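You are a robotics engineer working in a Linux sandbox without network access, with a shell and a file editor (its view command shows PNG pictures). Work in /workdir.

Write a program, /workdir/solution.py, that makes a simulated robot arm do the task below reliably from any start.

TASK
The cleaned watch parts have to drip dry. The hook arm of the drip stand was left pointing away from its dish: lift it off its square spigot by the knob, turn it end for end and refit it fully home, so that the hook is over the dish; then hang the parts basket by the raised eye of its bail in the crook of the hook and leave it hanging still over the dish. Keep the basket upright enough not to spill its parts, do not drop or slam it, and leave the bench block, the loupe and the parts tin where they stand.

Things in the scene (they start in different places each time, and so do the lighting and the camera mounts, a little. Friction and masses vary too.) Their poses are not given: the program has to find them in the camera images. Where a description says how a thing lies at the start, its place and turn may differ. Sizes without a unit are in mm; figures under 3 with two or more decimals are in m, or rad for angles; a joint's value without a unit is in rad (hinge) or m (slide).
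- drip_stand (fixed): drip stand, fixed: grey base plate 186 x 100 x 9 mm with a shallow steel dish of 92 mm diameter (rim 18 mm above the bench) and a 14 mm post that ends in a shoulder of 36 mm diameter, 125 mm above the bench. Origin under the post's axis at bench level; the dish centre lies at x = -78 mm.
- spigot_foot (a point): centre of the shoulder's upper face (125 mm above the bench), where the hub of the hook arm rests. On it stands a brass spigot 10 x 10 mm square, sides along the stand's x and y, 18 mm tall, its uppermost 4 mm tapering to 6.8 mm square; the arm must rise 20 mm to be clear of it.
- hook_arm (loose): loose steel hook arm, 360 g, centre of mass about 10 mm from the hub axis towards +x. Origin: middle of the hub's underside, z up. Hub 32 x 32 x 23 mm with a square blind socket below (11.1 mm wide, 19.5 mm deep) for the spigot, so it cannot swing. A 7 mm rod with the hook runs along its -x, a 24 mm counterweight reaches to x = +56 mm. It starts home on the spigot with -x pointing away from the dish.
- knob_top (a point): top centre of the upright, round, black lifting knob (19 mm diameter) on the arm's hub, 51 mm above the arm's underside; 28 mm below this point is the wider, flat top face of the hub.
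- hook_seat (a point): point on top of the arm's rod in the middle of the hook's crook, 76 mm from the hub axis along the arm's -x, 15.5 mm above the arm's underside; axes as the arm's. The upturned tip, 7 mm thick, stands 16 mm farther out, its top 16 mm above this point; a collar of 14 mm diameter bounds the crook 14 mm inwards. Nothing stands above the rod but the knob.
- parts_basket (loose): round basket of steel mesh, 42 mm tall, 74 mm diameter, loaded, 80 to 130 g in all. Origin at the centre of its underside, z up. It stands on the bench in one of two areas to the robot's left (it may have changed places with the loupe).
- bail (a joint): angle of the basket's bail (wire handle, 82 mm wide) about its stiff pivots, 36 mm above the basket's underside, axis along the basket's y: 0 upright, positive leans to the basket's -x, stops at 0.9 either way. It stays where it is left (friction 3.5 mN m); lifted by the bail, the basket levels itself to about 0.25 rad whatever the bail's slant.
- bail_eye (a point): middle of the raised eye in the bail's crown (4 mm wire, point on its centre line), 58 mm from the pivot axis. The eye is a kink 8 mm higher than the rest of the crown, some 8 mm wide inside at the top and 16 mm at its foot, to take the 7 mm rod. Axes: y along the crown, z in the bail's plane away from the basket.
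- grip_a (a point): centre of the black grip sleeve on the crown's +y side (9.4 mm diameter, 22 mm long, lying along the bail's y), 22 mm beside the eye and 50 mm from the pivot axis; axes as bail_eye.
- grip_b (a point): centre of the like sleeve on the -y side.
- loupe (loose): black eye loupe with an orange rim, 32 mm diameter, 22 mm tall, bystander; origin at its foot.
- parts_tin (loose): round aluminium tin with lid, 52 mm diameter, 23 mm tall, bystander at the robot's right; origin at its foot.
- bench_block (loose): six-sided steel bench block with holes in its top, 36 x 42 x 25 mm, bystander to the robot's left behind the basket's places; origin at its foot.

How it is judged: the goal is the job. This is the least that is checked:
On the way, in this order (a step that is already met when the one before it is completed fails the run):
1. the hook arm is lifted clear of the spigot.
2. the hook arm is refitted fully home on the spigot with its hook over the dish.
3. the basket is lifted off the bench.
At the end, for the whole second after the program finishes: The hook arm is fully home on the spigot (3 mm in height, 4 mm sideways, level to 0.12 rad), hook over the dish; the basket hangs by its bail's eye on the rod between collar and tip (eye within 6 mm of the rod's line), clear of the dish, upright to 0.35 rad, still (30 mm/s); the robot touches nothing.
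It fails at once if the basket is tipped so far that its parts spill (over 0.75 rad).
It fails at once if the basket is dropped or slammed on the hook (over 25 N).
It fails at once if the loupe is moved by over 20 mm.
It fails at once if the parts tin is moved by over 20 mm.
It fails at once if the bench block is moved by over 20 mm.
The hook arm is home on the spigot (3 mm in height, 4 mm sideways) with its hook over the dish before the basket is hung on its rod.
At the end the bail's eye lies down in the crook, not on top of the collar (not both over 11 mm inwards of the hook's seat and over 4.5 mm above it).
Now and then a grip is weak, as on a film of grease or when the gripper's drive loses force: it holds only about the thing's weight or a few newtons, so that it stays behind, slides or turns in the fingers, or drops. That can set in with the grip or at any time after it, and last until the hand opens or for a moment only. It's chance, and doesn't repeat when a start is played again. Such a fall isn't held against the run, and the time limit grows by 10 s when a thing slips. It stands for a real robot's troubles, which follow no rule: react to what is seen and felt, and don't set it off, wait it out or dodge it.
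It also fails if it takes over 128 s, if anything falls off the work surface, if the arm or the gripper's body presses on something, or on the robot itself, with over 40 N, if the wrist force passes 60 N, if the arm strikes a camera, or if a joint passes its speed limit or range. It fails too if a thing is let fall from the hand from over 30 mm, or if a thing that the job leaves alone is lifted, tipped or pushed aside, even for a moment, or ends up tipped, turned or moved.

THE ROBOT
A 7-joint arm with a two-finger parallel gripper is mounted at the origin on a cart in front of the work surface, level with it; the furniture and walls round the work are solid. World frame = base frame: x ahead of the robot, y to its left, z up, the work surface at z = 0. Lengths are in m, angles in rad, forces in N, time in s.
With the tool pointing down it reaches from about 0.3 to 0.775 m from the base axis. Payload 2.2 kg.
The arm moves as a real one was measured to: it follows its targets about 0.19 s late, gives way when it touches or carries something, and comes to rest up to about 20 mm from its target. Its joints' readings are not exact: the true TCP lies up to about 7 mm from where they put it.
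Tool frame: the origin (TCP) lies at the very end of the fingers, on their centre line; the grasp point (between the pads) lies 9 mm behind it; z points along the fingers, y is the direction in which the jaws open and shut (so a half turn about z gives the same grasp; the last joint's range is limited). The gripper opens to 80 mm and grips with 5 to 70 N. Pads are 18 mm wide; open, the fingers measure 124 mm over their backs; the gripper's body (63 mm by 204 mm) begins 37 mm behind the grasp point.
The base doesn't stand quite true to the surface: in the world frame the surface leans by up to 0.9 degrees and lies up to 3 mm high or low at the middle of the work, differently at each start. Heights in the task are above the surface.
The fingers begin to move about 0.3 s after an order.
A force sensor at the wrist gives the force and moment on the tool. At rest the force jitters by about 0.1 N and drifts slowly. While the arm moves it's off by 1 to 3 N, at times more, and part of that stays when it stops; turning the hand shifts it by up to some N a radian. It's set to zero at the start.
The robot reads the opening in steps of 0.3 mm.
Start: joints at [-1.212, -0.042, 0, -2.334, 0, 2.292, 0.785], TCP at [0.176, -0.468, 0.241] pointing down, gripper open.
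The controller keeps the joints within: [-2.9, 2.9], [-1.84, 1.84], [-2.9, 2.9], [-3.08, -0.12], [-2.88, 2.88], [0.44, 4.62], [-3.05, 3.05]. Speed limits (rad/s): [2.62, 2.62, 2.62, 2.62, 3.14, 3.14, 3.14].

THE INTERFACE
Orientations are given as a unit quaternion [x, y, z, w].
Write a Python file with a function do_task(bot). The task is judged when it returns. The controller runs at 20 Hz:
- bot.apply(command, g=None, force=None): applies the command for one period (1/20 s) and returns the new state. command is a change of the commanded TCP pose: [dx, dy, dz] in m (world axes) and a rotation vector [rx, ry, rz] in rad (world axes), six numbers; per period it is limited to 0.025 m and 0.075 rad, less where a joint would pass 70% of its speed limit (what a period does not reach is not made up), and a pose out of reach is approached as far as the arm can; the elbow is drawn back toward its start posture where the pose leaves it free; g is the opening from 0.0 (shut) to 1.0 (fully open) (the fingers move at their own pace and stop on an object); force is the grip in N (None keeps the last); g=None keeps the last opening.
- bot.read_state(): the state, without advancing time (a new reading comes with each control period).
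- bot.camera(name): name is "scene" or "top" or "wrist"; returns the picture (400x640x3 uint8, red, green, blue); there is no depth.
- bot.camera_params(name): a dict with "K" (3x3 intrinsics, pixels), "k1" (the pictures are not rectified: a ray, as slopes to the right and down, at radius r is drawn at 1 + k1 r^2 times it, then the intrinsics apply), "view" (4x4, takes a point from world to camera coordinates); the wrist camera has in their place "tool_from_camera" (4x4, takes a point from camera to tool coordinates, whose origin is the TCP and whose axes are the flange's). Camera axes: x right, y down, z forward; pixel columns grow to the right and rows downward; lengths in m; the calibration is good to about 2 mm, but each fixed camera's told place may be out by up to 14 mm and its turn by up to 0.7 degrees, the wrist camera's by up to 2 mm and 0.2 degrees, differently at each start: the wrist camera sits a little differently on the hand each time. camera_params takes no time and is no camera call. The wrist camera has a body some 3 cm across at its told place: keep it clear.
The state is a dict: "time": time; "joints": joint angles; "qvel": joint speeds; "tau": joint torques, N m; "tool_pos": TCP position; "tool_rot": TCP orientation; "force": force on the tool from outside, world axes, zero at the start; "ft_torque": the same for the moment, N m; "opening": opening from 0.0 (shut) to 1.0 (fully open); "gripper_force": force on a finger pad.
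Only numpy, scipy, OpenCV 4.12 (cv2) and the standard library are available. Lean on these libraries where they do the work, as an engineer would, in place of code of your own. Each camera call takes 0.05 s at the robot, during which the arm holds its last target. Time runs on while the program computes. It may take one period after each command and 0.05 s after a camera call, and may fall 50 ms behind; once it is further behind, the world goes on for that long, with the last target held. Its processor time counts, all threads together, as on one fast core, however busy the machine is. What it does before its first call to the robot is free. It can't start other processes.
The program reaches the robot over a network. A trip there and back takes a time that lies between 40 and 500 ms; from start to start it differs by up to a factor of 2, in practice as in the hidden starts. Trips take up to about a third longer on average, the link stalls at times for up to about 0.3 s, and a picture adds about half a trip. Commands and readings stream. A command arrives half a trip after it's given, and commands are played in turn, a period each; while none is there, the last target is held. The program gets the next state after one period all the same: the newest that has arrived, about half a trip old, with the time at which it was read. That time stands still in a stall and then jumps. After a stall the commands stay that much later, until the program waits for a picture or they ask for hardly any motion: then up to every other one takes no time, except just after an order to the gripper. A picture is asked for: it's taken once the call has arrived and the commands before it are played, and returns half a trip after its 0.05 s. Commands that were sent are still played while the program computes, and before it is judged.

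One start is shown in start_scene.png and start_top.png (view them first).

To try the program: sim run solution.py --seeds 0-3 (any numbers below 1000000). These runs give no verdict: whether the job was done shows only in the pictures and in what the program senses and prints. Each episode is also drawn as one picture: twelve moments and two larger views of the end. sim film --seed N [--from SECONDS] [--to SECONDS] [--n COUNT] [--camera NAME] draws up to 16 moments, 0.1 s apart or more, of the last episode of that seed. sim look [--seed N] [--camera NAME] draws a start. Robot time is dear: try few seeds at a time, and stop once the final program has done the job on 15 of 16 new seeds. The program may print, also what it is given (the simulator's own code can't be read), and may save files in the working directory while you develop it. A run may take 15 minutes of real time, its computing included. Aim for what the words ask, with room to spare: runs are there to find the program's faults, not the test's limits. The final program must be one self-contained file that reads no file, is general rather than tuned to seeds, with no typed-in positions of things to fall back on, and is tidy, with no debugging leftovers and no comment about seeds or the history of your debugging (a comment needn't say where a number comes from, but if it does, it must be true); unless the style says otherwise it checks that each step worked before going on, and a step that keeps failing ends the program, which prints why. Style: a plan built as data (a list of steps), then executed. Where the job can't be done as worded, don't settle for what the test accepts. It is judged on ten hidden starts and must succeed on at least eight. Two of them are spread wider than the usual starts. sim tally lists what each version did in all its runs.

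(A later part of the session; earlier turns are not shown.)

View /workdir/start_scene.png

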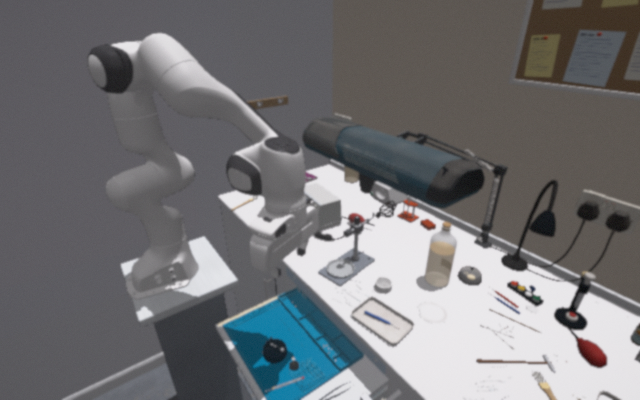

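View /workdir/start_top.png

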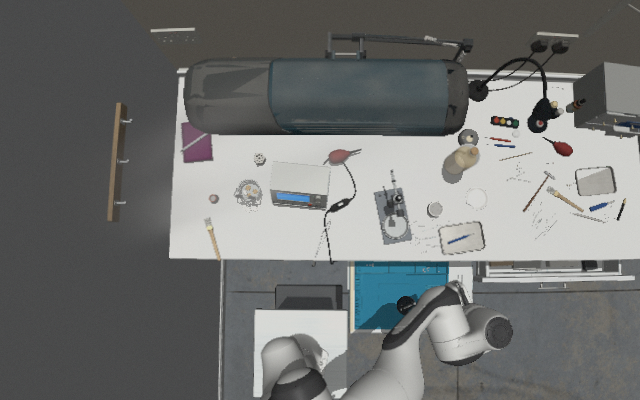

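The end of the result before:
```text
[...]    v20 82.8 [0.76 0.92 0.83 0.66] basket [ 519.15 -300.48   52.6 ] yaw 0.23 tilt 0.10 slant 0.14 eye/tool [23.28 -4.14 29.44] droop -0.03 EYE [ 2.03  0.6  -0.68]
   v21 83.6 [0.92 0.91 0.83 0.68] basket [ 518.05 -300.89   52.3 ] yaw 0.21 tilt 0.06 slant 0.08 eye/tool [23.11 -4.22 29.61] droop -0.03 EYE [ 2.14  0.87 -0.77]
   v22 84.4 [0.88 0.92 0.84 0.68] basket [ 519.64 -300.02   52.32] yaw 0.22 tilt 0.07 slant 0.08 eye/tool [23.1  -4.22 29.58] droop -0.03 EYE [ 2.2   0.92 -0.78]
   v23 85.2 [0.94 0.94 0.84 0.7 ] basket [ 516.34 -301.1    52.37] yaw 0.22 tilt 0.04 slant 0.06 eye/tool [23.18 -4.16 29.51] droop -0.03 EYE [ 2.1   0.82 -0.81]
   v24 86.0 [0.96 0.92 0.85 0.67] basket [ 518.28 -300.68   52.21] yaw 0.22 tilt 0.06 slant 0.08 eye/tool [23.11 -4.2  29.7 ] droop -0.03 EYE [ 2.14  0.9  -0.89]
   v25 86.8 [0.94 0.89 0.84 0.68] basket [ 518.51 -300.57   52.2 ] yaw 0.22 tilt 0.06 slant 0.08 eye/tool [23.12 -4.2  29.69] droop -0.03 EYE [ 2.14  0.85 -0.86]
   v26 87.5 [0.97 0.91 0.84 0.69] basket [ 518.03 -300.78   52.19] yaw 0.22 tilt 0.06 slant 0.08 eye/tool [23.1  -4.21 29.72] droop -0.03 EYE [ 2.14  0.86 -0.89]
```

```bash
cd /workdir; python3 -c "
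from dev import *
sheet(show(63624,[11,13],1)+show(80610,[10,13,17,26],1))"; sim film --seed 2 --from 43 --to 56 --n 16 --camera wrist; cp $(ls -t pics/part* | head -1) m2.png;  sim film --seed 2 --from 62.5 --to 68 --n 12 --camera wrist; cp $(ls -t pics/part* | head -1) m3.png
```

View /workdir/m.png

View /workdir/m2.png

View /workdir/m3.png

```text
picture: /workdir/pics/part_1_2.png
picture: /workdir/pics/part_2_2.png
```

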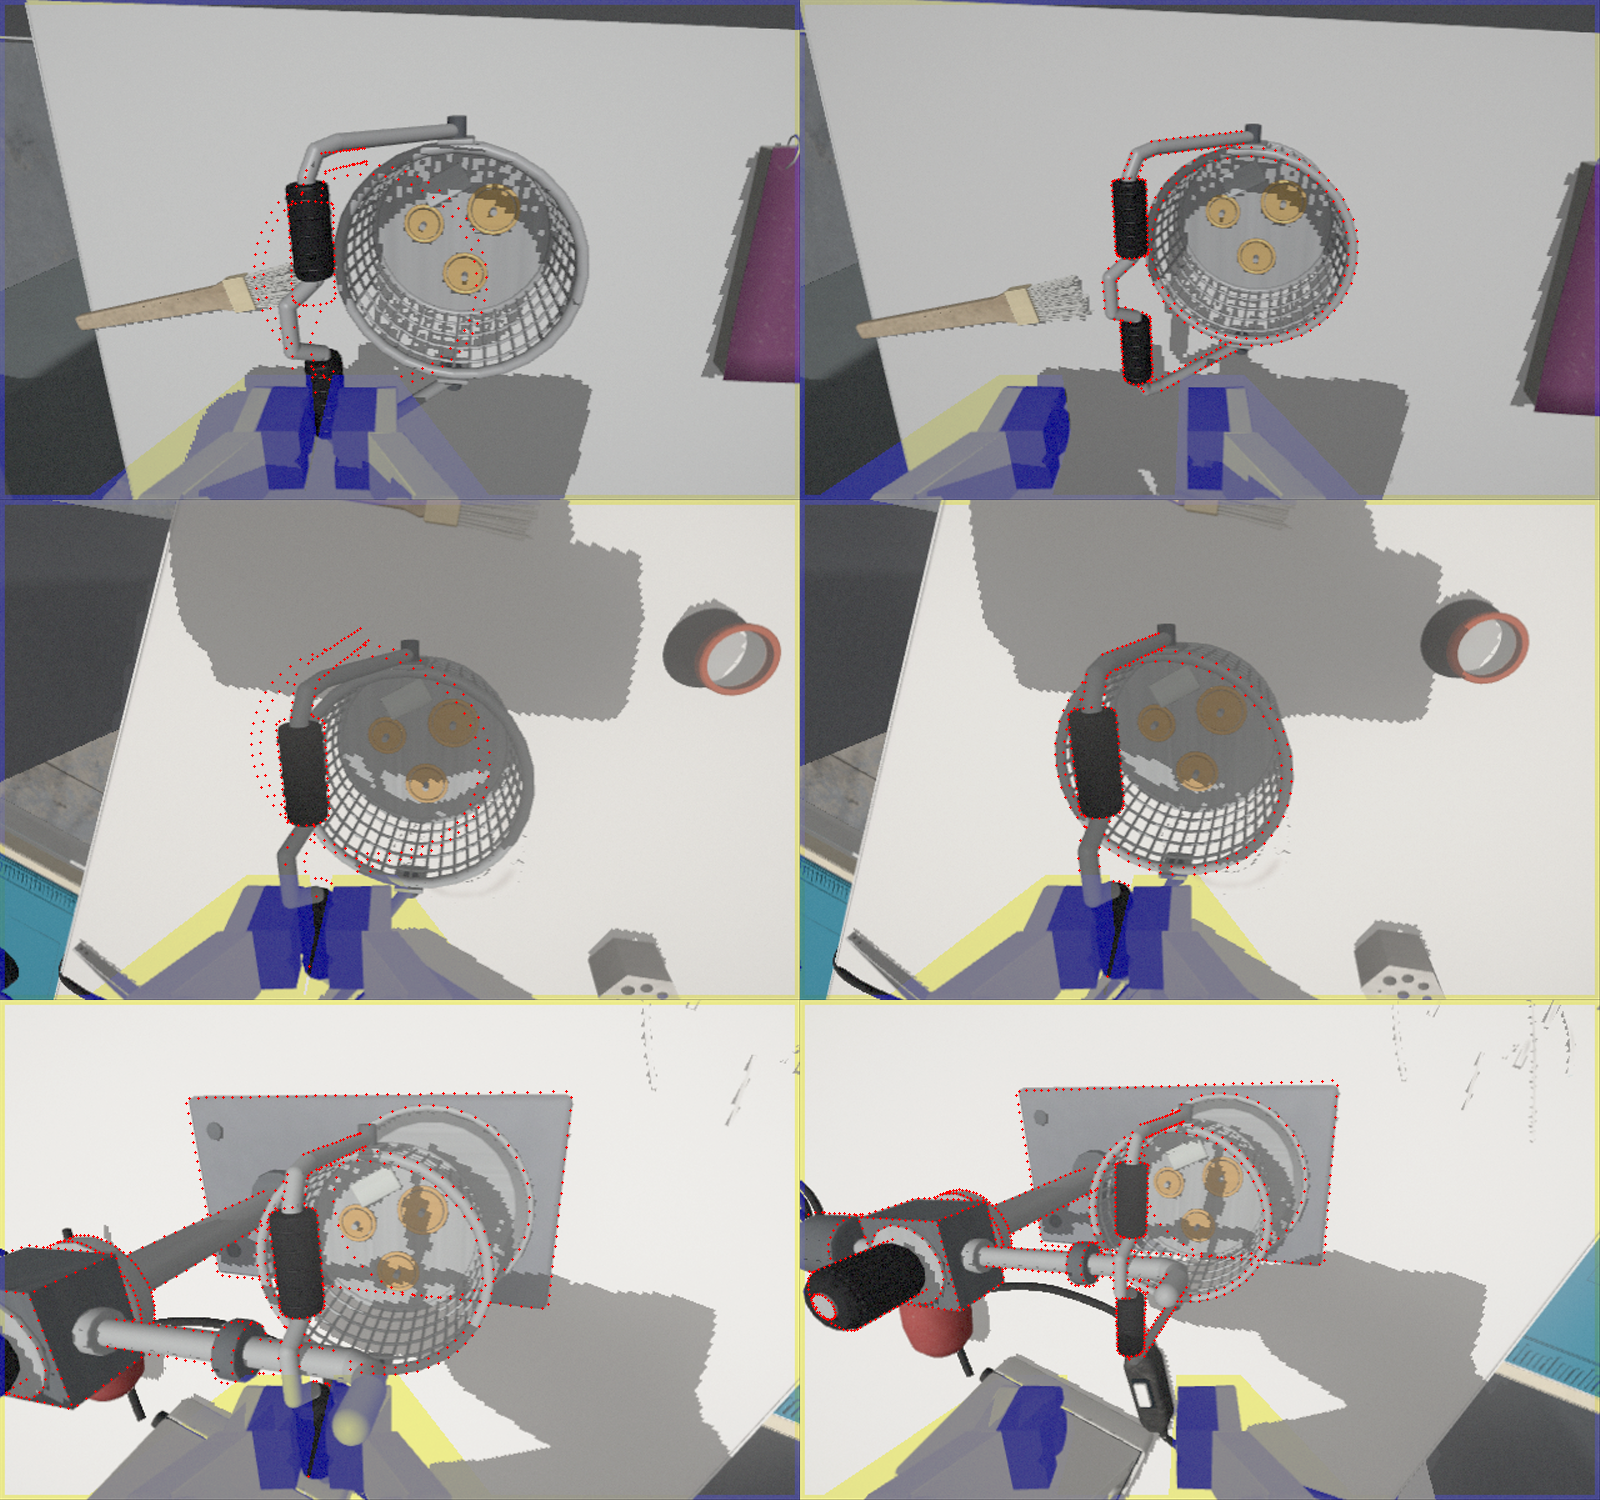

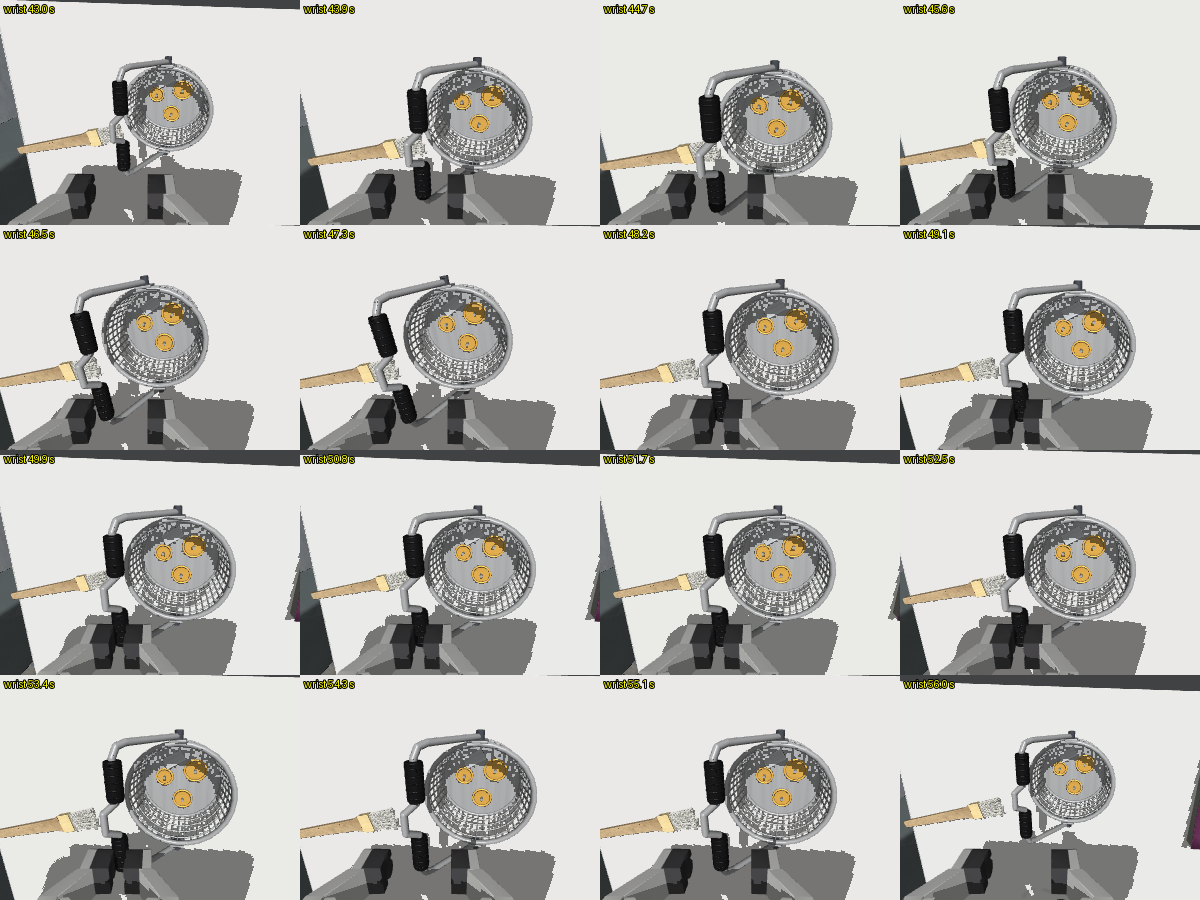

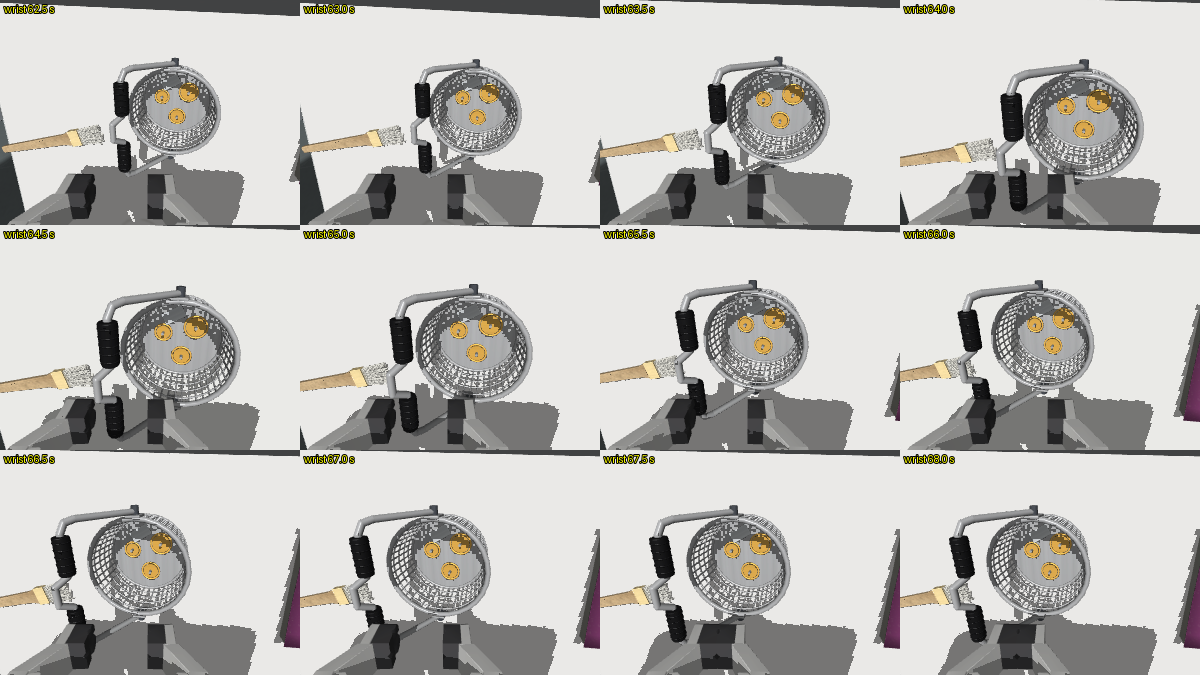

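```bash
cd /workdir; python3 - <<'E'
from ed import *
B("    def sleeve_grips","    def basket_gone",'''    def see_basket_again(self):
        if not self.measure_standing_basket(self.basket[:3, 3]):
            raise StepFailed("the basket was lost from sight", resume="find the basket")

    def close_on_sleeve(self, hold):
        """Bring the open fingers astride a sleeve, correct their place by eye, and close them."""
        robot = self.robot
        if transform(inv(robot.goal), transform(self.bail, BAIL_EYE))[2] > 0:
            robot.move([self.bail @ hold @ pose(-35 * MM * Z)], TRAVEL)
            robot.settle(2.5 * MM)
        else:
            robot.place(self.bail @ hold, tolerance=1 * MM)
        self.see_basket_again()
        if norm(difference(self.bail @ hold, robot.tool)[:3]) > 1.5 * MM:
            robot.place(self.bail @ hold, tolerance=1 * MM)
        robot.work_fingers(0, SLEEVE_GRIP)
        self.held = inv(robot.goal) @ self.bail
        if abs(robot.gap - 9 * MM) > 2.5 * MM:
            self.start_basket_again("the fingers did not close on the sleeve")

    def raise_bail(self):
        """Swing the bail upright by its outer sleeve while the basket stands on the bench.

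        The fingers start pointing outwards, but the less the nearer the basket is, or the
        wrist would straighten into its singularity.
        """
        robot = self.robot
        slant = slant_of(self.basket, self.bail)
        if abs(slant) < 0.12:
            return
        outwards = np.interp(norm(self.basket[:2, 3]), [0.44, 0.68], [0.05, 0.3])
        self.close_on_sleeve(sleeve_hold(-1, max(slant - outwards, slant / 2) if slant > 0 else slant + outwards))
        slants = np.linspace(slant_of(self.basket, self.bail), 0, 5)[1:]
        self.carry([bail_pose(self.basket, s) for s in slants], FINE)
        robot.settle(1.5 * MM, patience=1.0)
        robot.work_fingers(SLEEVE_GAP)
        self.bail = bail_pose(self.basket, 0)

    def grip_sleeve(self):
        self.close_on_sleeve(sleeve_hold(1, HANG_LEAN))

''')
R("""        self.see_basket_again()
        if norm(""","""        slant = slant_of(self.basket, self.bail)
        if not self.measure_standing_basket(self.basket[:3, 3]) or abs(slant_of(self.basket, self.bail) - slant) > 0.2:
            raise StepFailed("the bail is not as expected", resume="find the basket")
        if norm(""")
B("    def see_basket_again","    def close_on","")
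B("SLEEVE_HOLD = ","ARM_SAG","SLEEVE_GAP = 32 * MM\nHANG_LEAN = 0.19                # of the fingers towards the post, so that the gripper's body clears the knob\n")
R("robot.set_gap(32 * MM)","robot.set_gap(SLEEVE_GAP)");R("work_fingers(36 * MM)","work_fingers(SLEEVE_GAP)");R("work_fingers(30 * MM)","work_fingers(SLEEVE_GAP)")
R("def slant_of",'''def sleeve_hold(side, lean):
    """Tool pose on the bail: on the +y or -y sleeve, camera towards -y, fingers leaning to +x."""
    return pose((SLEEVE + 0.5 * MM * Y) * [1, side, 1], -lean * Y) @ pointing_down(-8.5 * MM * Z, -np.pi / 2)


def slant_of''')
R("""            self.basket, self.bail = found.poses
""","""            facing_away = found.poses[0][:2, 0] @ found.poses[0][:2, 3] > 0
            self.basket, self.bail = (T @ pose(rotvec=facing_away * np.pi * Z) for T in found.poses)
""")
R("""    def measure_standing_basket(self, near):
""",'''    def measure_standing_basket(self, near):
        """Measure the basket near a place. Its two sides are alike: +x is taken to face the robot."""
''')
E
sh mk.sh; rm d/r_*; time sim run dbg.py --seeds 2-5; cat > rep.sh <<'E'
for f in ${@:-$(ls -tr d/r_*.txt)}; do echo $f; sed 's/ trim.*err/ err/' $f | tr -s ' '; done
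E
sh rep.sh
```

```text
seed 2: stopped at 128.01 s: out of time (128.01 s, 3.4 s of it while the program computed)
  peaks (forces smoothed over 0.04 s; joint_speed as a share of its limit): {'wrist_N': 5.27, 'joint_speed': 0.45}
  printed:
    id 63624
    69.4 s, bring the basket to the hook: the basket is not seen in the fingers
    101.4 s, bring the basket to the hook: the basket is not seen in the fingers
seed 3: stopped at 128.01 s: out of time (128.01 s, 4.77 s of it while the program computed)
  peaks (forces smoothed over 0.04 s; joint_speed as a share of its limit): {'wrist_N': 5.35, 'joint_speed': 0.55}
  printed:
    id 79975
    59.8 s, thread the bail: the basket is not seen in the fingers
    67.0 s, grip a sleeve: the bail is not as expected
    84.2 s, lift the basket: the basket is not seen in the fingers
    100.0 s, lift the basket: the basket is not seen in the fingers
    116.6 s, lift the basket: the basket is not seen in the fingers
seed 4: ran (111.87 s, 3.06 s of it while the program computed)
  peaks (forces smoothed over 0.04 s; joint_speed as a share of its limit): {'wrist_N': 5.64, 'joint_speed': 0.7}
  printed:
    id 76936
    49.1 s, lift the basket: the basket is not seen in the fingers
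    76.7 s, bring the basket to the hook: the basket is not seen in the fingers
    Done: the hook arm is turned and the basket hangs over the dish.
       v25 110.3 [0.84 0.92 0.89 0.73] basket [ 483.78 -326.26   54.3 ] yaw -0.35 tilt 0.03 slant -0.01 eye/tool [22.86 -1.09 28.61] droop -0.03 EYE [ 1.06  0.58 -0.14]
seed 5: ran (83.38 s, 6.36 s of it while the program computed)
  peaks (forces smoothed over 0.04 s; joint_speed as a share of its limit): {'wrist_N': 5.28, 'joint_speed': 0.58}
  printed:
    id 17195
    74.3 s, check the basket: the basket does not hang upright by its eye in the crook
    76.8 s, check the basket: the basket does not hang upright by its eye in the crook
    79.2 s, check the basket: the basket does not hang upright by its eye in the crook
    81.8 s, check the basket: the basket does not hang upright by its eye in the crook
    Giving up: 'check the basket' failed 4 times.
    !!! the basket does not hang upright by its eye in the crook
seed 2 drawn, picture: /workdir/pics/film_12_2.png
seed 3 drawn, picture: /workdir/pics/film_12_3.png
seed 4 drawn, picture: /workdir/pics/film_12_4.png
seed 5 drawn, picture: /workdir/pics/film_12_5.png
4 run
d/r_17195.txt
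0.0 survey the bench | F [0. 0. 0.] gap 80.1 gf 0 err [0. 0. 0.] d7
0.5 find the stand | F [0. 0. 0.] gap 80.1 gf 0 err [ 0. 0. -0.] d7
 v1 3.9 [0.95 0.98] arm [ 0. -0. 0.] yaw 3.142 tilt 0.000 held [ 11.39 -35.33 125.42] stand [ 536.09 -339.49 -3.41] -0.19
3.9 grip the knob | F [ 1.28 -0. 0.23] gap 50.0 gf 0 err [1.29 0.39 3.39] d11
 v2 7.6 [0.94 0.97] arm [ 0.01 -0.59 1.18] yaw 3.139 tilt 0.009 held [-2.84 3.04 66.82] stand [ 536. -338.36 -3.86] -0.19
11.0 lift the arm off the spigot | F [-0.02 0.43 0.95] gap 17.7 gf 60 err [0.01 0. 0.01] d10
 v3 14.2 [0.94 0.92] arm [ 0.52 -0.75 25.15] yaw 3.140 tilt 0.013 held [-1.55 0.82 29.12] stand [ 536.43 -337.81 -3.47] -0.19
14.2 turn the arm | F [ 0.48 0.12 -3.44] gap 17.7 gf 60 err [-0.49 0.47 1.62] d11
19.1 seat the arm | F [ 0.09 -1.66 -3.55] gap 17.7 gf 60 err [-0.41 0.16 0.42] d11
 v4 19.9 [0.97 0.93] arm [-2.56 -0.92 21.56] yaw -0.011 tilt 0.009 held [-1.51 0.65 29.11] stand [ 539.45 -333.96 -3.27] -0.19
 v5 22.4 [0.94 0.92] arm [-0.32 -0.13 20.21] yaw 0.000 tilt 0.004 held [-1.51 0.65 29.11] stand [ 539.54 -333.97 -3.17] -0.19
 v6 25.6 [0.94 0.89] arm [0.49 0.1 0.32] yaw 0.010 tilt 0.012 held [-1.75 0.58 29.15] stand [ 539.26 -333.72 -2.8 ] -0.19
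25.6 release the knob | F [-1.13 -1.37 0.76] gap 17.7 gf 60 err [ 0.13 -0.32 -7.72] d10
28.8 check the arm | F [-0.23 -1.46 0.04] gap 50.0 gf 0 err [-2.62 2.6 -0.5 ] d10
 v7 29.5 [0.98 0.96] arm [0.32 0.34 0.07] yaw 0.008 tilt 0.014 held [ 0.58 -4.73 76.54] stand [ 539.45 -334.45 -2.77] -0.19
29.5 find the basket | F [-0.14 -1.57 -0.15] gap 50.0 gf 0 err [-2.52 2.66 -0.46] d10
 v8 33.8 [0.89 0.95] basket [538.65 301.58 5.93] yaw 2.81 tilt 0.02 slant 0.48 eye/tool [ -1.94 -25.95 103.34] droop 0.13
 v8 33.8 [0.47 0.78] basket [531.07 304.35 2.58] yaw 2.82 tilt 0.02 slant 0.32 eye/tool [ -2.22 -24.83 102.85] droop 0.08
33.8 grip a sleeve | F [ 0.33 -1.57 -0.19] gap 32.0 gf 0 err [-1.03 2.73 -2. ] d10
 v9 37.2 [0.91 0.9 ] basket [536.57 303.72 7.26] yaw 2.82 tilt 0.02 slant 0.49 eye/tool [22.68 -3.15 18.88] droop -0.00
 v9 37.2 [0.3 0.4] basket [552.77 306.52 6.57] yaw 2.82 tilt 0.02 slant 0.80 eye/tool [30.22 -7.45 30.07] droop -0.01
41.8 lift the basket | F [-0.45 -1.52 -0.55] gap 8.3 gf 50 err [-0.25 -0.02 -0.81] d10
 v10 44.8 [0.92 0.89] basket [544.1 306.42 50.25] yaw 2.81 tilt 0.04 slant 0.45 eye/tool [ 22.24 -0.5 -15.4 ] droop -0.00
44.8 bring the basket to the hook | F [-0.62 -1.45 -1.02] gap 8.3 gf 50 err [-6.06 -2.48 4.16] d10
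 v11 52.0 [0.68 0.92 0.77 0.75] basket [ 431.01 -315.31 78.49] yaw -0.18 tilt 0.46 slant 0.47 eye/tool [ 22.16 -0.26 -15.12] droop 0.00 EYE [-47.82 1.9 28.53]
 v11 52.0 [0.59 0.72 0.77 0.74] basket [ 433.33 -308.05 77.39] yaw -0.19 tilt 0.48 slant 0.50 eye/tool [ 20.87 -0.75 -13.31] droop 0.07 EYE [-47.02 3.25 26.8 ]
 v11 52.0 [0.44 0.39 0.77 0.75] basket [ 434.66 -301.75 76.27] yaw -0.30 tilt 0.51 slant 0.52 eye/tool [ 22.15 -0.98 -11.07] droop 0.16 EYE [-46.42 1.99 24.61]
 v11 52.0 [0.38 0.32 0.77 0.76] basket [ 435.76 -292.31 73.96] yaw -0.30 tilt 0.53 slant 0.46 eye/tool [21.99 1.44 -7.5 ] droop 0.26 EYE [-48.28 2.13 20.75]
 v11 52.0 [0.64 0.62 0.78 0.77] basket [ 429.49 -321.91 77.95] yaw -0.17 tilt 0.44 slant 0.45 eye/tool [ 21.01 -0.46 -14.54] droop -0.08 EYE [-47.55 3.05 28. ]
 v11 52.0 [0.63 0.84 0.76 0.74] basket [ 430.49 -317.71 77.02] yaw -0.17 tilt 0.48 slant 0.52 eye/tool [ 21.32 -0.79 -13.11] droop -0.03 EYE [-46.96 2.79 26.61]
 v11 52.0 [0.68 0.31 0.77 0.75] basket [ 432.13 -307.25 70.91] yaw -0.24 tilt 0.43 slant 0.46 eye/tool [21.33 -1.66 -7.39] droop 0.09 EYE [-45.19 2.85 21.08]
 v11 52.0 [0.46 0.45 0.77 0.76] basket [ 433.07 -299.83 69.55] yaw -0.24 tilt 0.46 slant 0.44 eye/tool [21.46 1.35 -5.39] droop 0.16 EYE [-47.87 2.67 18.69]
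 v11 52.0 [0.42 0.34 0.77 0.74] basket [ 436.17 -293.24 71.1 ] yaw -0.32 tilt 0.53 slant 0.47 eye/tool [21.67 1.99 -4.73] droop 0.25 EYE [-48.34 2.54 17.87]
 v11 52.0 [0.7 0.65 0.77 0.77] basket [ 430.8 -322.85 76.38] yaw -0.17 tilt 0.48 slant 0.48 eye/tool [ 20.77 -0.89 -12.31] droop -0.09 EYE [-46.79 3.3 25.87]
52.0 thread the bail | F [-0.04 -0.31 -0.81] gap 8.3 gf 50 err [-0.18 0.39 1.29] d10
 v12 57.9 [0.6 0.88 0.85 0.87] basket [ 479.9 -326.55 64.6 ] yaw -0.19 tilt 0.49 slant 0.48 eye/tool [ 22.41 -0.17 -15.67] droop 0.01 EYE [ 0.22 -1.76 14.13]
 v12 57.9 [0.56 0.71 0.84 0.87] basket [ 481.03 -318.24 63.14] yaw -0.20 tilt 0.49 slant 0.48 eye/tool [ 21.28 -0.63 -13.95] droop 0.08 EYE [ 0.97 -0.6 12.54]
 v12 57.9 [0.54 0.37 0.83 0.85] basket [ 482.06 -313.6 61.98] yaw -0.32 tilt 0.52 slant 0.53 eye/tool [ 22.13 -0.83 -11.67] droop 0.16 EYE [ 1.6 -1.37 10.3 ]
 v12 57.9 [0.43 0.32 0.82 0.84] basket [ 484.9 -304.01 62.29] yaw -0.32 tilt 0.60 slant 0.54 eye/tool [22.84 1.52 -9.33] droop 0.27 EYE [-0.31 -2.04 7.58]
 v12 57.9 [0.55 0.81 0.83 0.88] basket [ 478.95 -331.88 63.25] yaw -0.19 tilt 0.48 slant 0.46 eye/tool [ 21.76 -0.57 -14.32] droop -0.05 EYE [ 0.74 -1.14 12.92]
 v12 57.9 [0.59 0.86 0.86 0.87] basket [ 479.43 -329.15 64.15] yaw -0.18 tilt 0.53 slant 0.54 eye/tool [ 21.84 -0.5 -14.47] droop -0.03 EYE [ 0.77 -1.17 13.01]
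 v12 57.9 [0.71 0.34 0.84 0.85] basket [ 480.02 -317.68 54.96] yaw -0.25 tilt 0.42 slant 0.42 eye/tool [21.46 -0.48 -6.63] droop 0.10 EYE [ 2.18 -0.65 5.26]
 v12 57.9 [0.56 0.33 0.81 0.84] basket [ 482.02 -309.95 55.19] yaw -0.26 tilt 0.49 slant 0.44 eye/tool [21.77 1.49 -5.44] droop 0.18 EYE [ 0.43 -0.91 3.75]
 v12 57.9 [0.41 0.4 0.82 0.84] basket [ 484.96 -304.07 56.44] yaw -0.32 tilt 0.58 slant 0.52 eye/tool [21.15 2.03 -4.29] droop 0.25 EYE [ 0.11 -0.28 2.52]
 v12 57.9 [0.64 0.76 0.85 0.87] basket [ 477.61 -333.86 61.56] yaw -0.18 tilt 0.47 slant 0.47 eye/tool [ 20.98 -0.9 -12.58] droop -0.09 EYE [ 1.52 -0.29 11.21]
 v13 60.5 [0.58 0.92 0.87 0.81] basket [ 479.56 -323.96 62.66] yaw -0.17 tilt 0.49 slant 0.49 eye/tool [ 22.48 -0.09 -15.75] droop 0.01 EYE [ 0.37 1.71 11.97]
 v13 60.5 [0.6 0.66 0.86 0.8 ] basket [ 481.15 -316.11 62.01] yaw -0.19 tilt 0.51 slant 0.51 eye/tool [ 21.76 -0.49 -14.52] droop 0.09 EYE [ 1.04 2.48 10.78]
 v13 60.5 [0.46 0.4 0.85 0.79] basket [ 483.09 -311.19 60.15] yaw -0.30 tilt 0.54 slant 0.56 eye/tool [ 21.93 -1.06 -11.35] droop 0.16 EYE [2.13 2.31 7.72]
 v13 60.5 [0.42 0.32 0.85 0.81] basket [ 484.07 -300.07 59.29] yaw -0.30 tilt 0.57 slant 0.48 eye/tool [22.96 1.82 -8.88] droop 0.29 EYE [-0.44 1.22 4.89]
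 v13 60.5 [0.6 0.77 0.86 0.81] basket [ 478.81 -329.62 61.64] yaw -0.17 tilt 0.48 slant 0.47 eye/tool [ 22.02 -0.41 -14.76] droop -0.05 EYE [ 0.86 2.18 11.04]
 v13 60.5 [0.56 0.9 0.86 0.81] basket [ 479.28 -326.36 62.25] yaw -0.16 tilt 0.52 slant 0.54 eye/tool [ 21.93 -0.46 -14.65] droop -0.02 EYE [ 0.91 2.26 10.94]
 v13 60.5 [0.72 0.34 0.85 0.8 ] basket [ 479.06 -315.74 53.27] yaw -0.23 tilt 0.41 slant 0.42 eye/tool [21.3 -0.92 -7.21] droop 0.09 EYE [2.66 2.96 3.6 ]
 v13 60.5 [0.61 0.41 0.86 0.8 ] basket [ 481.45 -307.97 51.13] yaw -0.22 tilt 0.46 slant 0.43 eye/tool [20.36 1.15 -4.03] droop 0.16 EYE [1.01 3.85 0.2 ]
 v13 60.5 [0.46 0.31 0.86 0.8 ] basket [ 484.4 -301.58 54.81] yaw -0.34 tilt 0.54 slant 0.46 eye/tool [22.06 2.17 -5.19] droop 0.27 EYE [-0.17 2.14 1.19]
 v13 60.5 [0.69 0.69 0.86 0.81] basket [ 477.59 -331.29 59.99] yaw -0.16 tilt 0.47 slant 0.47 eye/tool [ 21.25 -0.65 -13.1 ] droop -0.08 EYE [1.35 2.95 9.44]
 v14 63.0 [0.56 0.91 0.87 0.81] basket [ 478.33 -326.73 62.13] yaw -0.18 tilt 0.48 slant 0.49 eye/tool [ 22.43 -0.18 -15.63] droop 0.01 EYE [ 0.55 -0.91 11.46]
 v14 63.0 [0.62 0.66 0.87 0.82] basket [ 480.9 -318.33 62.15] yaw -0.20 tilt 0.52 slant 0.53 eye/tool [ 21.85 -0.51 -14.61] droop 0.09 EYE [ 1.02 -0.34 10.51]
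 v14 63.0 [0.5 0.38 0.85 0.79] basket [ 482.35 -314.45 61.18] yaw -0.31 tilt 0.56 slant 0.57 eye/tool [ 22.45 -0.72 -12.47] droop 0.16 EYE [ 1.57 -0.95 8.42]
 v14 63.0 [0.41 0.33 0.84 0.79] basket [ 483.47 -301.76 57.69] yaw -0.30 tilt 0.56 slant 0.45 eye/tool [22.62 2.27 -7.72] droop 0.29 EYE [-0.65 -1.1 3.25]
 v14 63.0 [0.63 0.84 0.87 0.81] basket [ 477.62 -332.01 60.9 ] yaw -0.18 tilt 0.47 slant 0.47 eye/tool [ 21.85 -0.53 -14.39] droop -0.05 EYE [ 1.08 -0.33 10.28]
 v14 63.0 [0.57 0.88 0.86 0.8 ] basket [ 478.53 -328.8 62. ] yaw -0.18 tilt 0.52 slant 0.55 eye/tool [ 22.01 -0.46 -14.7 ] droop -0.02 EYE [ 0.97 -0.49 10.58]
 v14 63.0 [0.59 0.37 0.85 0.79] basket [ 478.63 -317.88 53.29] yaw -0.25 tilt 0.42 slant 0.43 eye/tool [21.93 -0.54 -7.3 ] droop 0.11 EYE [ 2.22 -0.41 3.27]
 v14 63.0 [0.5 0.33 0.85 0.8 ] basket [ 481.15 -311.28 53.6 ] yaw -0.25 tilt 0.50 slant 0.47 eye/tool [22.1 1.64 -6.08] droop 0.18 EYE [ 0.24 -0.57 1.73]
 v14 63.0 [0.44 0.32 0.84 0.8 ] basket [ 483.49 -304.46 54.33] yaw -0.35 tilt 0.56 slant 0.51 eye/tool [21.58 2.3 -4.71] droop 0.26 EYE [-0.2 -0.07 0.27]
 v14 63.0 [0.62 0.75 0.87 0.82] basket [ 476.34 -333.97 59.26] yaw -0.17 tilt 0.46 slant 0.47 eye/tool [ 21.08 -0.87 -12.69] droop -0.08 EYE [1.7 0.44 8.66]
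63.0 lower the basket | F [-0.17 0.04 -1.11] gap 8.3 gf 50 err [-0.15 0.93 0.26] d10
 v15 66.4 [0.57 0.8 0.88 0.79] basket [ 478.69 -326.18 49.79] yaw -0.18 tilt 0.48 slant 0.48 eye/tool [ 22.02 -0.41 -14.9 ] droop -0.04 EYE [ 0.33 -1.26 -0.65]
 v15 66.4 [0.66 0.94 0.88 0.79] basket [ 479.75 -321.16 50.83] yaw -0.18 tilt 0.51 slant 0.51 eye/tool [ 22.34 -0.14 -15.33] droop 0.01 EYE [-0. -1.61 -0.29]
 v15 66.4 [0.54 0.44 0.87 0.78] basket [ 480.99 -312.58 45.89] yaw -0.30 tilt 0.49 slant 0.50 eye/tool [21.25 -1.19 -9.76] droop 0.11 EYE [ 1.9 -0.15 -5.53]
 v15 66.4 [0.43 0.33 0.85 0.82] basket [ 482.53 -302.67 45.39] yaw -0.34 tilt 0.53 slant 0.44 eye/tool [22.69 1.79 -7.44] droop 0.23 EYE [-0.66 -1.53 -8.37]
 v15 66.4 [0.52 0.61 0.89 0.79] basket [ 475.75 -332.56 48.59] yaw -0.14 tilt 0.40 slant 0.37 eye/tool [ 22.35 0.36 -14.85] droop -0.12 EYE [-0.41 -1.58 -0.84]
 v15 66.4 [0.71 0.75 0.88 0.79] basket [ 476.18 -327.29 44.91] yaw -0.16 tilt 0.40 slant 0.41 eye/tool [ 20.03 -1.02 -10.93] droop -0.08 EYE [ 1.52 0.98 -4.34]
 v15 66.4 [0.69 0.24 0.88 0.79] basket [ 478.06 -318.51 41.85] yaw -0.20 tilt 0.41 slant 0.41 eye/tool [22.42 -0.37 -7.64] droop 0.04 EYE [ 1.46 -1.19 -7.83]
 v15 66.4 [0.59 0.37 0.86 0.8 ] basket [ 479.2 -311.15 41.06] yaw -0.27 tilt 0.44 slant 0.40 eye/tool [21.3 1.4 -6.17] droop 0.11 EYE [-0.1 -0.02 -9.48]
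 v15 66.4 [0.55 0.47 0.86 0.8 ] basket [ 483.36 -305.34 43.84] yaw -0.34 tilt 0.57 slant 0.51 eye/tool [21.86 2.07 -5.74] droop 0.19 EYE [ -0.66 -0.54 -10.05]
 v15 66.4 [0.43 0.65 0.87 0.78] basket [ 479.02 -334.94 48.51] yaw -0.13 tilt 0.53 slant 0.52 eye/tool [ 21.4 -0.31 -12.33] droop -0.15 EYE [ 0.64 -0.46 -3.15]
66.4 release the basket | F [-0.38 -0.16 -0.32] gap 8.3 gf 50 err [-0.47 0.95 -0.26] d10
70.3 check the basket | F [-0. -0.18 0.86] gap 32.0 gf 0 err [-3.16 2.44 0.19] d10
 v16 71.1 [0.75 0.92 0.86 0.89] basket [ 479.34 -323.23 50.25] yaw -0.17 tilt 0.50 slant 0.50 eye/tool [23.48 -0.99 30.74] droop -0.01 EYE [ 0.12 -1.1 -0.67]
 v17 71.9 [0.78 0.93 0.88 0.9 ] basket [ 476.83 -326.19 49.09] yaw -0.15 tilt 0.46 slant 0.48 eye/tool [23.26 -1.03 31.19] droop -0.05 EYE [ 0.3 -0.81 -1.12]
 v18 72.8 [0.65 0.93 0.9 0.84] basket [ 476.7 -324.84 49.42] yaw -0.17 tilt 0.45 slant 0.47 eye/tool [23.3 -1.15 30.76] droop -0.03 EYE [ 0.33 -0.75 -0.69]
 v18 72.8 [0.53 0.79 0.89 0.82] basket [ 476.66 -316.96 43.92] yaw -0.17 tilt 0.37 slant 0.38 eye/tool [21.36 -1.83 35.6 ] droop 0.03 EYE [ 1.74 1.53 -5.23]
 v18 72.8 [0.49 0.63 0.9 0.83] basket [ 480.92 -310.65 49.83] yaw -0.21 tilt 0.54 slant 0.54 eye/tool [22.96 -1.5 32.92] droop 0.12 EYE [ 1.01 -0.26 -2.74]
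 v18 72.8 [0.41 0.54 0.89 0.84] basket [ 482.68 -303.06 50.75] yaw -0.24 tilt 0.57 slant 0.51 eye/tool [22.5 -1.74 33.52] droop 0.20 EYE [ 1.33 0.22 -3.26]
 v18 72.8 [0.73 0.68 0.89 0.82] basket [ 478.65 -333.87 53.06] yaw -0.14 tilt 0.54 slant 0.53 eye/tool [23.77 -0.68 28.68] droop -0.12 EYE [-0.46 -1.35 1.26]
 v18 72.8 [0.7 0.88 0.9 0.82] basket [ 477.77 -326.52 50.27] yaw -0.17 tilt 0.51 slant 0.54 eye/tool [23.15 -1.25 30.89] droop -0.05 EYE [ 0.47 -0.56 -0.8 ]
 v18 72.8 [0.68 0.75 0.9 0.83] basket [ 473.72 -319.14 43.3 ] yaw -0.17 tilt 0.34 slant 0.38 eye/tool [21.2 -2.13 35.81] droop -0.00 EYE [ 2.07 1.7 -5.38]
 v18 72.8 [0.53 0.75 0.89 0.82] basket [ 480.48 -312.38 46.45] yaw -0.20 tilt 0.55 slant 0.58 eye/tool [22.29 -2.21 36.33] droop 0.09 EYE [ 2.26 0.66 -5.96]
 v18 72.8 [0.41 0.44 0.89 0.82] basket [ 481.13 -304.11 46.52] yaw -0.23 tilt 0.52 slant 0.49 eye/tool [21.23 -1.57 36.58] droop 0.17 EYE [ 1.65 1.74 -6.23]
 v18 72.8 [0.62 0.56 0.89 0.82] basket [ 477.21 -334.7 48.32] yaw -0.13 tilt 0.49 slant 0.48 eye/tool [22.79 -0.99 32.73] droop -0.14 EYE [ 0.48 -0.1 -2.63]
 v19 74.3 [0.74 0.93 0.88 0.87] basket [ 477.41 -324.93 49.57] yaw -0.16 tilt 0.47 slant 0.48 eye/tool [23.41 -0.98 30.86] droop -0.03 EYE [ 0.1 -1. -0.72]
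!!! the basket does not hang upright by its eye in the crook
74.3 check the basket | F [-0.04 -0.15 -0.08] gap 32.0 gf 0 err [ 0.33 0.29 -0.92] d10
 v20 75.1 [0.72 0.95 0.88 0.87] basket [ 478.77 -324.57 49.81] yaw -0.17 tilt 0.49 slant 0.48 eye/tool [23.4 -0.95 30.9 ] droop -0.02 EYE [ 0.19 -0.89 -0.87]
 v20 75.1 [0.72 0.73 0.89 0.86] basket [ 479.03 -317.25 44.91] yaw -0.18 tilt 0.45 slant 0.46 eye/tool [21.52 -1.79 35.71] droop 0.03 EYE [ 1.73 1.35 -5.34]
 v21 76.1 [0.76 0.93 0.9 0.87] basket [ 478.55 -324.69 49.8 ] yaw -0.16 tilt 0.49 slant 0.49 eye/tool [23.37 -0.97 30.96] droop -0.03 EYE [ 0.19 -0.88 -0.91]
 v22 76.8 [0.77 0.93 0.88 0.86] basket [ 478.56 -324.7 49.8 ] yaw -0.16 tilt 0.49 slant 0.49 eye/tool [23.37 -0.97 30.97] droop -0.03 EYE [ 0.22 -0.89 -0.9 ]
!!! the basket does not hang upright by its eye in the crook
76.8 check the basket | F [-0.04 -0.16 -0.12] gap 32.0 gf 0 err [ 0.32 0.29 -0.92] d10
 v23 77.6 [0.76 0.93 0.88 0.86] basket [ 478.67 -324.83 49.94] yaw -0.16 tilt 0.49 slant 0.50 eye/tool [23.37 -0.97 30.9 ] droop -0.03 EYE [ 0.24 -0.9 -0.87]
 v24 78.4 [0.75 0.93 0.9 0.85] basket [ 478.69 -324.79 49.88] yaw -0.16 tilt 0.49 slant 0.50 eye/tool [23.35 -0.98 30.97] droop -0.03 EYE [ 0.26 -0.8 -0.96]
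 v25 79.2 [0.77 0.93 0.89 0.86] basket [ 478.62 -324.87 49.85] yaw -0.16 tilt 0.49 slant 0.50 eye/tool [23.34 -0.98 30.97] droop -0.03 EYE [ 0.25 -0.83 -0.95]
!!! the basket does not hang upright by its eye in the crook
79.2 check the basket | F [-0.05 -0.12 -0.12] gap 32.0 gf 0 err [ 0.32 0.29 -0.92] d10
 v26 80.1 [0.76 0.93 0.88 0.87] basket [ 478.58 -324.82 49.75] yaw -0.16 tilt 0.49 slant 0.49 eye/tool [23.33 -0.99 31.05] droop -0.03 EYE [ 0.28 -0.8 -1.01]
 v27 80.9 [0.77 0.93 0.88 0.85] basket [ 478.69 -324.84 49.86] yaw -0.16 tilt 0.49 slant 0.50 eye/tool [23.34 -0.99 31. ] droop -0.03 EYE [ 0.28 -0.81 -0.98]
 v28 81.8 [0.75 0.93 0.87 0.86] basket [ 478.75 -324.8 49.93] yaw -0.16 tilt 0.50 slant 0.50 eye/tool [23.37 -0.96 30.94] droop -0.03 EYE [ 0.23 -0.89 -0.9 ]
!!! the basket does not hang upright by its eye in the crook
d/r_76936.txt
0.0 survey the bench | F [0. 0. 0.] gap 80.1 gf 0 err [0. 0. 0.] d7
0.4 find the stand | F [0. 0. 0.] gap 80.1 gf 0 err [-0. -0. -0.] d7
 v1 3.6 [0.93 0.96] arm [-0. 0. -0.] yaw 3.142 tilt 0.000 held [ 8.02 -49.02 117.61] stand [ 554.94 -351.17 4.38] -0.34
3.6 grip the knob | F [ 0.02 1.02 -0.01] gap 50.0 gf 0 err [1.45 0.55 3.49] d6
 v2 6.5 [0.93 0.96] arm [-0.05 -0.44 1.26] yaw -3.141 tilt 0.011 held [-4.56 2.05 66.68] stand [ 554.82 -350.72 3.65] -0.34
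9.6 lift the arm off the spigot | F [-3.87 3. 2.95] gap 17.7 gf 60 err [ 0. 0. -0.] d7
 v3 12.4 [0.96 0.92] arm [ 0.6 -0.18 25.46] yaw -3.137 tilt 0.006 held [-1.01 0.36 28.96] stand [ 555.14 -349.77 4.17] -0.34
12.4 turn the arm | F [-0.56 0.73 -3.42] gap 17.7 gf 60 err [-0.21 -0.56 1.29] d7
17.8 seat the arm | F [ 1.79 0.67 -3.41] gap 17.7 gf 60 err [0.2 0.29 1.43] d7
 v4 18.4 [0.96 0.91] arm [-1.03 3.01 22.61] yaw 0.005 tilt 0.016 held [-0.99 0.16 28.94] stand [ 556.08 -349.5 4.7 ] -0.34
 v5 20.6 [0.94 0.9 ] arm [ 0.13 1.04 21.31] yaw 0.007 tilt 0.005 held [-0.99 0.17 28.91] stand [ 556.58 -348.96 4.98] -0.34
 v6 22.6 [0.95 0.91] arm [ 0.31 1.05 20.23] yaw 0.002 tilt 0.001 held [-0.96 0.15 28.91] stand [ 555.89 -350.14 4.99] -0.34
 v7 25.4 [0.82 0.9 ] arm [ 0.54 1.02 -0.92] yaw 0.002 tilt 0.021 held [-1.05 0.12 28.93] stand [ 556.73 -348.13 6.03] -0.34
25.4 release the knob | F [0.86 1.49 0.28] gap 17.7 gf 60 err [-0.82 -1.52 -7.13] d7
28.3 check the arm | F [1.49 0.55 0.16] gap 50.0 gf 0 err [-3.36 2.26 -0.86] d7
 v8 28.8 [0.96 0.97] arm [ 1.51 0.89 -1.44] yaw -0.002 tilt 0.027 held [ 0.24 -6.1 76.88] stand [ 556.88 -348.61 6.31] -0.34
28.8 find the basket | F [1.6 0.41 0.02] gap 50.0 gf 0 err [-3.3 2.22 -0.82] d7
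 v9 32.6 [0.93 0.93] basket [514.56 252.5 3.61] yaw 3.06 tilt 0.00 slant 0.65 eye/tool [-18.19 -17.85 111.45] droop 0.05
 v9 32.6 [0.41 0.62] basket [505.07 244.12 -5.14] yaw 3.06 tilt 0.01 slant 0.44 eye/tool [-26.51 -17.57 114.19] droop 0.04
32.6 grip a sleeve | F [ 1.59 0.87 -0.23] gap 32.0 gf 0 err [-0.21 2.17 -2.62] d7
 v10 36.9 [0.94 0.9 ] basket [511.98 254.3 3.69] yaw 3.06 tilt 0.01 slant 0.63 eye/tool [23.47 -4.29 20.08] droop -0.00
 v10 36.9 [0.64 0.8 ] basket [509.89 252.55 1.36] yaw 3.06 tilt 0.02 slant 0.54 eye/tool [23.27 -3.78 20.54] droop 0.01
41.8 lift the basket | F [ 1.41 0.71 -0.11] gap 8.3 gf 50 err [-2.06 -0.92 -2.55] d7
 v11 44.4 [0.47 0.88] basket [514.8 258.25 47.36] yaw 3.08 tilt 0.04 slant 0.64 eye/tool [ 21.84 -0.54 -16.42] droop -0.01
 v11 44.4 [0.46 0.66] basket [512.01 252.38 45.95] yaw 3.06 tilt 0.13 slant 0.73 eye/tool [ 21.18 -1.07 -14.6 ] droop 0.05
 v11 44.4 [0.4 0.3] basket [515.49 244.29 42.58] yaw 2.95 tilt 0.10 slant 0.68 eye/tool [ 20.74 -1.87 -10.19] droop 0.15
 v11 44.4 [0.33 0.31] basket [516.11 234.35 45.5 ] yaw 2.88 tilt 0.22 slant 0.64 eye/tool [ 24.11 -0.2 -10.26] droop 0.29
 v11 44.4 [0.55 0.6 ] basket [517.26 262.16 45.78] yaw 3.09 tilt 0.07 slant 0.54 eye/tool [ 21.34 -0.63 -15.33] droop -0.06
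 v11 44.4 [0.5 0.7] basket [515.98 259.35 45.24] yaw 3.09 tilt 0.06 slant 0.66 eye/tool [ 20.89 -1.12 -13.76] droop -0.04
 v11 44.4 [0.56 0.32] basket [515.18 251.52 41.33] yaw 2.98 tilt 0.10 slant 0.72 eye/tool [22.77 -1.71 -9.19] droop 0.09
 v11 44.4 [0.38 0.2 ] basket [516.05 242.41 41.94] yaw 2.95 tilt 0.17 slant 0.70 eye/tool [23.15 0.36 -8.22] droop 0.19
 v11 44.4 [0.37 0.23] basket [517.67 232.8 40.84] yaw 2.88 tilt 0.24 slant 0.67 eye/tool [23.68 0.66 -4.38] droop 0.30
 v11 44.4 [0.4 0.72] basket [517.54 264.1 44.75] yaw 3.10 tilt 0.10 slant 0.61 eye/tool [ 20.27 -1.35 -13.19] droop -0.09
!!! the basket is not seen in the fingers
49.1 find the basket | F [1.75 0.63 0.69] gap 32.0 gf 0 err [-6.29 -4.6 0.41] d7
 v12 51.5 [0.94 0.98] basket [514.17 255.43 3.81] yaw 3.06 tilt 0.01 slant 0.57 eye/tool [ -4.61 -26.26 107.06] droop 0.04
 v12 51.5 [0.74 0.78] basket [514.33 259.47 10.56] yaw -0.07 tilt 0.00 slant -0.52 eye/tool [ -0.55 -24.46 99.27] droop 0.04
51.5 grip a sleeve | F [1.97 0.68 0.17] gap 32.0 gf 0 err [ 1.21 -1.35 2.21] d7
 v13 54.2 [0.94 0.93] basket [512.45 256.15 4.18] yaw 3.07 tilt 0.01 slant 0.56 eye/tool [21.59 -4.81 17.75] droop -0.00
 v13 54.2 [0.54 0.77] basket [507.63 257.12 1.75] yaw 3.07 tilt 0.01 slant 0.44 eye/tool [21.71 -3.87 17.35] droop -0.01
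58.2 lift the basket | F [1.65 0.65 0.12] gap 8.3 gf 50 err [-0.07 0.29 -0.7 ] d7
 v14 60.9 [0.94 0.95] basket [518.57 258.22 46.43] yaw 3.08 tilt 0.00 slant 0.54 eye/tool [ 22.62 -1.02 -15.68] droop 0.00
60.9 bring the basket to the hook | F [ 1.65 0.7 -0.84] gap 8.3 gf 50 err [-5.93 -2.21 4.85] d7
 v15 68.5 [0.54 0.96 0.76 0.68] basket [ 458.87 -312.78 88.44] yaw -0.35 tilt 0.57 slant 0.57 eye/tool [ 22.59 -0.82 -15.58] droop -0.00 EYE [-48.41 -2.58 27.68]
 v15 68.5 [0.44 0.66 0.77 0.66] basket [ 462.62 -305.94 88.7 ] yaw -0.37 tilt 0.61 slant 0.59 eye/tool [ 22.63 -0.99 -14.92] droop 0.08 EYE [-48.13 -2.6 27.08]
 v15 68.5 [0.36 0.4 0.77 0.67] basket [ 463.09 -299.57 83.27] yaw -0.46 tilt 0.54 slant 0.55 eye/tool [20.92 -2.13 -9.93] droop 0.14 EYE [-45.99 -0.72 22.44]
 v15 68.5 [0.31 0.29 0.77 0.67] basket [ 467.06 -290.57 82.47] yaw -0.51 tilt 0.60 slant 0.53 eye/tool [22.7 0.47 -6.85] droop 0.27 EYE [-47.96 -2.36 18.86]
 v15 68.5 [0.6 0.38 0.77 0.66] basket [ 456.47 -319.47 89.35] yaw -0.31 tilt 0.57 slant 0.55 eye/tool [ 21.9 -0.64 -16.46] droop -0.09 EYE [-48.77 -1.92 28.56]
 v15 68.5 [0.56 0.8 0.77 0.66] basket [ 457.81 -314.35 86.74] yaw -0.34 tilt 0.57 slant 0.58 eye/tool [ 21.81 -1.23 -13.89] droop -0.03 EYE [-47.71 -1.77 26.16]
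 v15 68.5 [0.51 0.3 0.77 0.67] basket [ 461.73 -305.37 81.94] yaw -0.44 tilt 0.56 slant 0.57 eye/tool [23.54 -1.81 -8.68] droop 0.10 EYE [-46.09 -3.29 21.06]
 v15 68.5 [0.46 0.38 0.77 0.67] basket [ 465.3 -296.72 79.71] yaw -0.47 tilt 0.59 slant 0.54 eye/tool [22.16 1.05 -5.52] droop 0.19 EYE [-48.27 -1.77 17.47]
 v15 68.5 [0.37 0.38 0.77 0.67] basket [ 467.09 -292.36 83.27] yaw -0.52 tilt 0.65 slant 0.58 eye/tool [24.21 1.53 -6.81] droop 0.27 EYE [-49.02 -3.88 18.58]
 v15 68.5 [0.5 0.7 0.76 0.68] basket [ 456.26 -320.51 87.54] yaw -0.33 tilt 0.57 slant 0.56 eye/tool [ 22.32 -1.05 -14.45] droop -0.09 EYE [-47.96 -2.27 26.63]
!!! the basket is not seen in the fingers
76.7 find the basket | F [-0.37 0.54 0.17] gap 32.0 gf 0 err [-7.43 1.23 -1.06] d7
 v16 81.3 [0.97 0.91] basket [ 401.79 -186.21 6.29] yaw 2.80 tilt 0.01 slant 0.01 eye/tool [-10.64 10.35 100.59] droop 0.04
 v16 81.3 [0.42 0.53] basket [ 368.45 -183.65 3.52] yaw 2.80 tilt 0.02 slant -0.71 eye/tool [-20.78 14.34 116.67] droop -0.16
81.3 grip a sleeve | F [ 1.63 0.68 -0.21] gap 32.0 gf 0 err [ 0.06 -2.66 -2.83] d7
 v17 85.4 [0.88 0.94] basket [ 401.08 -187.29 4.77] yaw 2.79 tilt 0.00 slant 0.02 eye/tool [20.98 -1.69 21.09] droop -0.00
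 v17 85.4 [0.34 0.7 ] basket [ 389.3 -182.86 5.83] yaw 2.79 tilt 0.00 slant -0.23 eye/tool [20.86 0.24 21.27] droop -0.00
88.6 lift the basket | F [ 2.02 0.38 -0.07] gap 8.3 gf 50 err [-0.61 -0.73 -0.9 ] d7
 v18 91.2 [0.9 0.95] basket [ 404.12 -187.29 46.65] yaw 2.79 tilt 0.02 slant -0.01 eye/tool [ 23.33 -0.98 -15.24] droop 0.00
91.2 bring the basket to the hook | F [ 1.8 0.31 -1.44] gap 8.3 gf 50 err [-2.24 0.35 5. ] d7
 v19 98.2 [0.84 0.94 0.83 0.66] basket [ 440.68 -306.79 83.32] yaw -0.34 tilt 0.01 slant -0.00 eye/tool [ 23.19 -0.82 -14.95] droop 0.00 EYE [-48.49 -0. 27.57]
98.2 thread the bail | F [-0.41 0.66 -1.28] gap 8.3 gf 50 err [-0.47 0.44 0.55] d7
 v20 101.5 [0.84 0.93 0.82 0.65] basket [ 486.35 -323.93 67.89] yaw -0.34 tilt 0.01 slant -0.01 eye/tool [ 23.17 -0.8 -15.04] droop 0.00 EYE [ 2.11 -2.37 13.58]
 v21 103.1 [0.87 0.94 0.85 0.64] basket [ 485.5 -321.17 65.89] yaw -0.33 tilt 0.01 slant -0.01 eye/tool [ 23.21 -0.78 -15.05] droop 0.00 EYE [ 0.46 0.82 11.38]
103.1 lower the basket | F [ 0.06 0.59 -1.33] gap 8.3 gf 50 err [-0.32 0.17 0.39] d7
 v22 105.6 [0.84 0.93 0.66 0.62] basket [ 485.06 -323.33 53.93] yaw -0.34 tilt 0.01 slant -0.01 eye/tool [ 23.24 -0.76 -15.18] droop 0.00 EYE [ 0.97 -0.24 -0.46]
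105.6 release the basket | F [ 0.05 0.7 -0.9 ] gap 8.3 gf 50 err [-0.62 1.12 -0.81] d7
108.5 check the basket | F [-0.25 0.7 0.07] gap 32.0 gf 0 err [-2.21 -0. -0.59] d7
 v23 109.2 [0.87 0.94 0.87 0.71] basket [ 484.25 -325.2 54.08] yaw -0.34 tilt 0.03 slant -0.02 eye/tool [22.18 -1.01 28.81] droop -0.02 EYE [ 1.06 0.58 -0.16]
 v24 109.7 [0.82 0.92 0.87 0.72] basket [ 484.04 -326.15 54.17] yaw -0.34 tilt 0.03 slant -0.01 eye/tool [22.81 -1.1 28.74] droop -0.03 EYE [ 1.1 0.59 -0.27]
 v25 110.3 [0.84 0.92 0.89 0.73] basket [ 483.78 -326.26 54.3 ] yaw -0.35 tilt 0.03 slant -0.01 eye/tool [22.86 -1.09 28.61] droop -0.03 EYE [ 1.06 0.58 -0.14]

real	2m26.219s
user	0m0.023s
sys	0m0.007s
```

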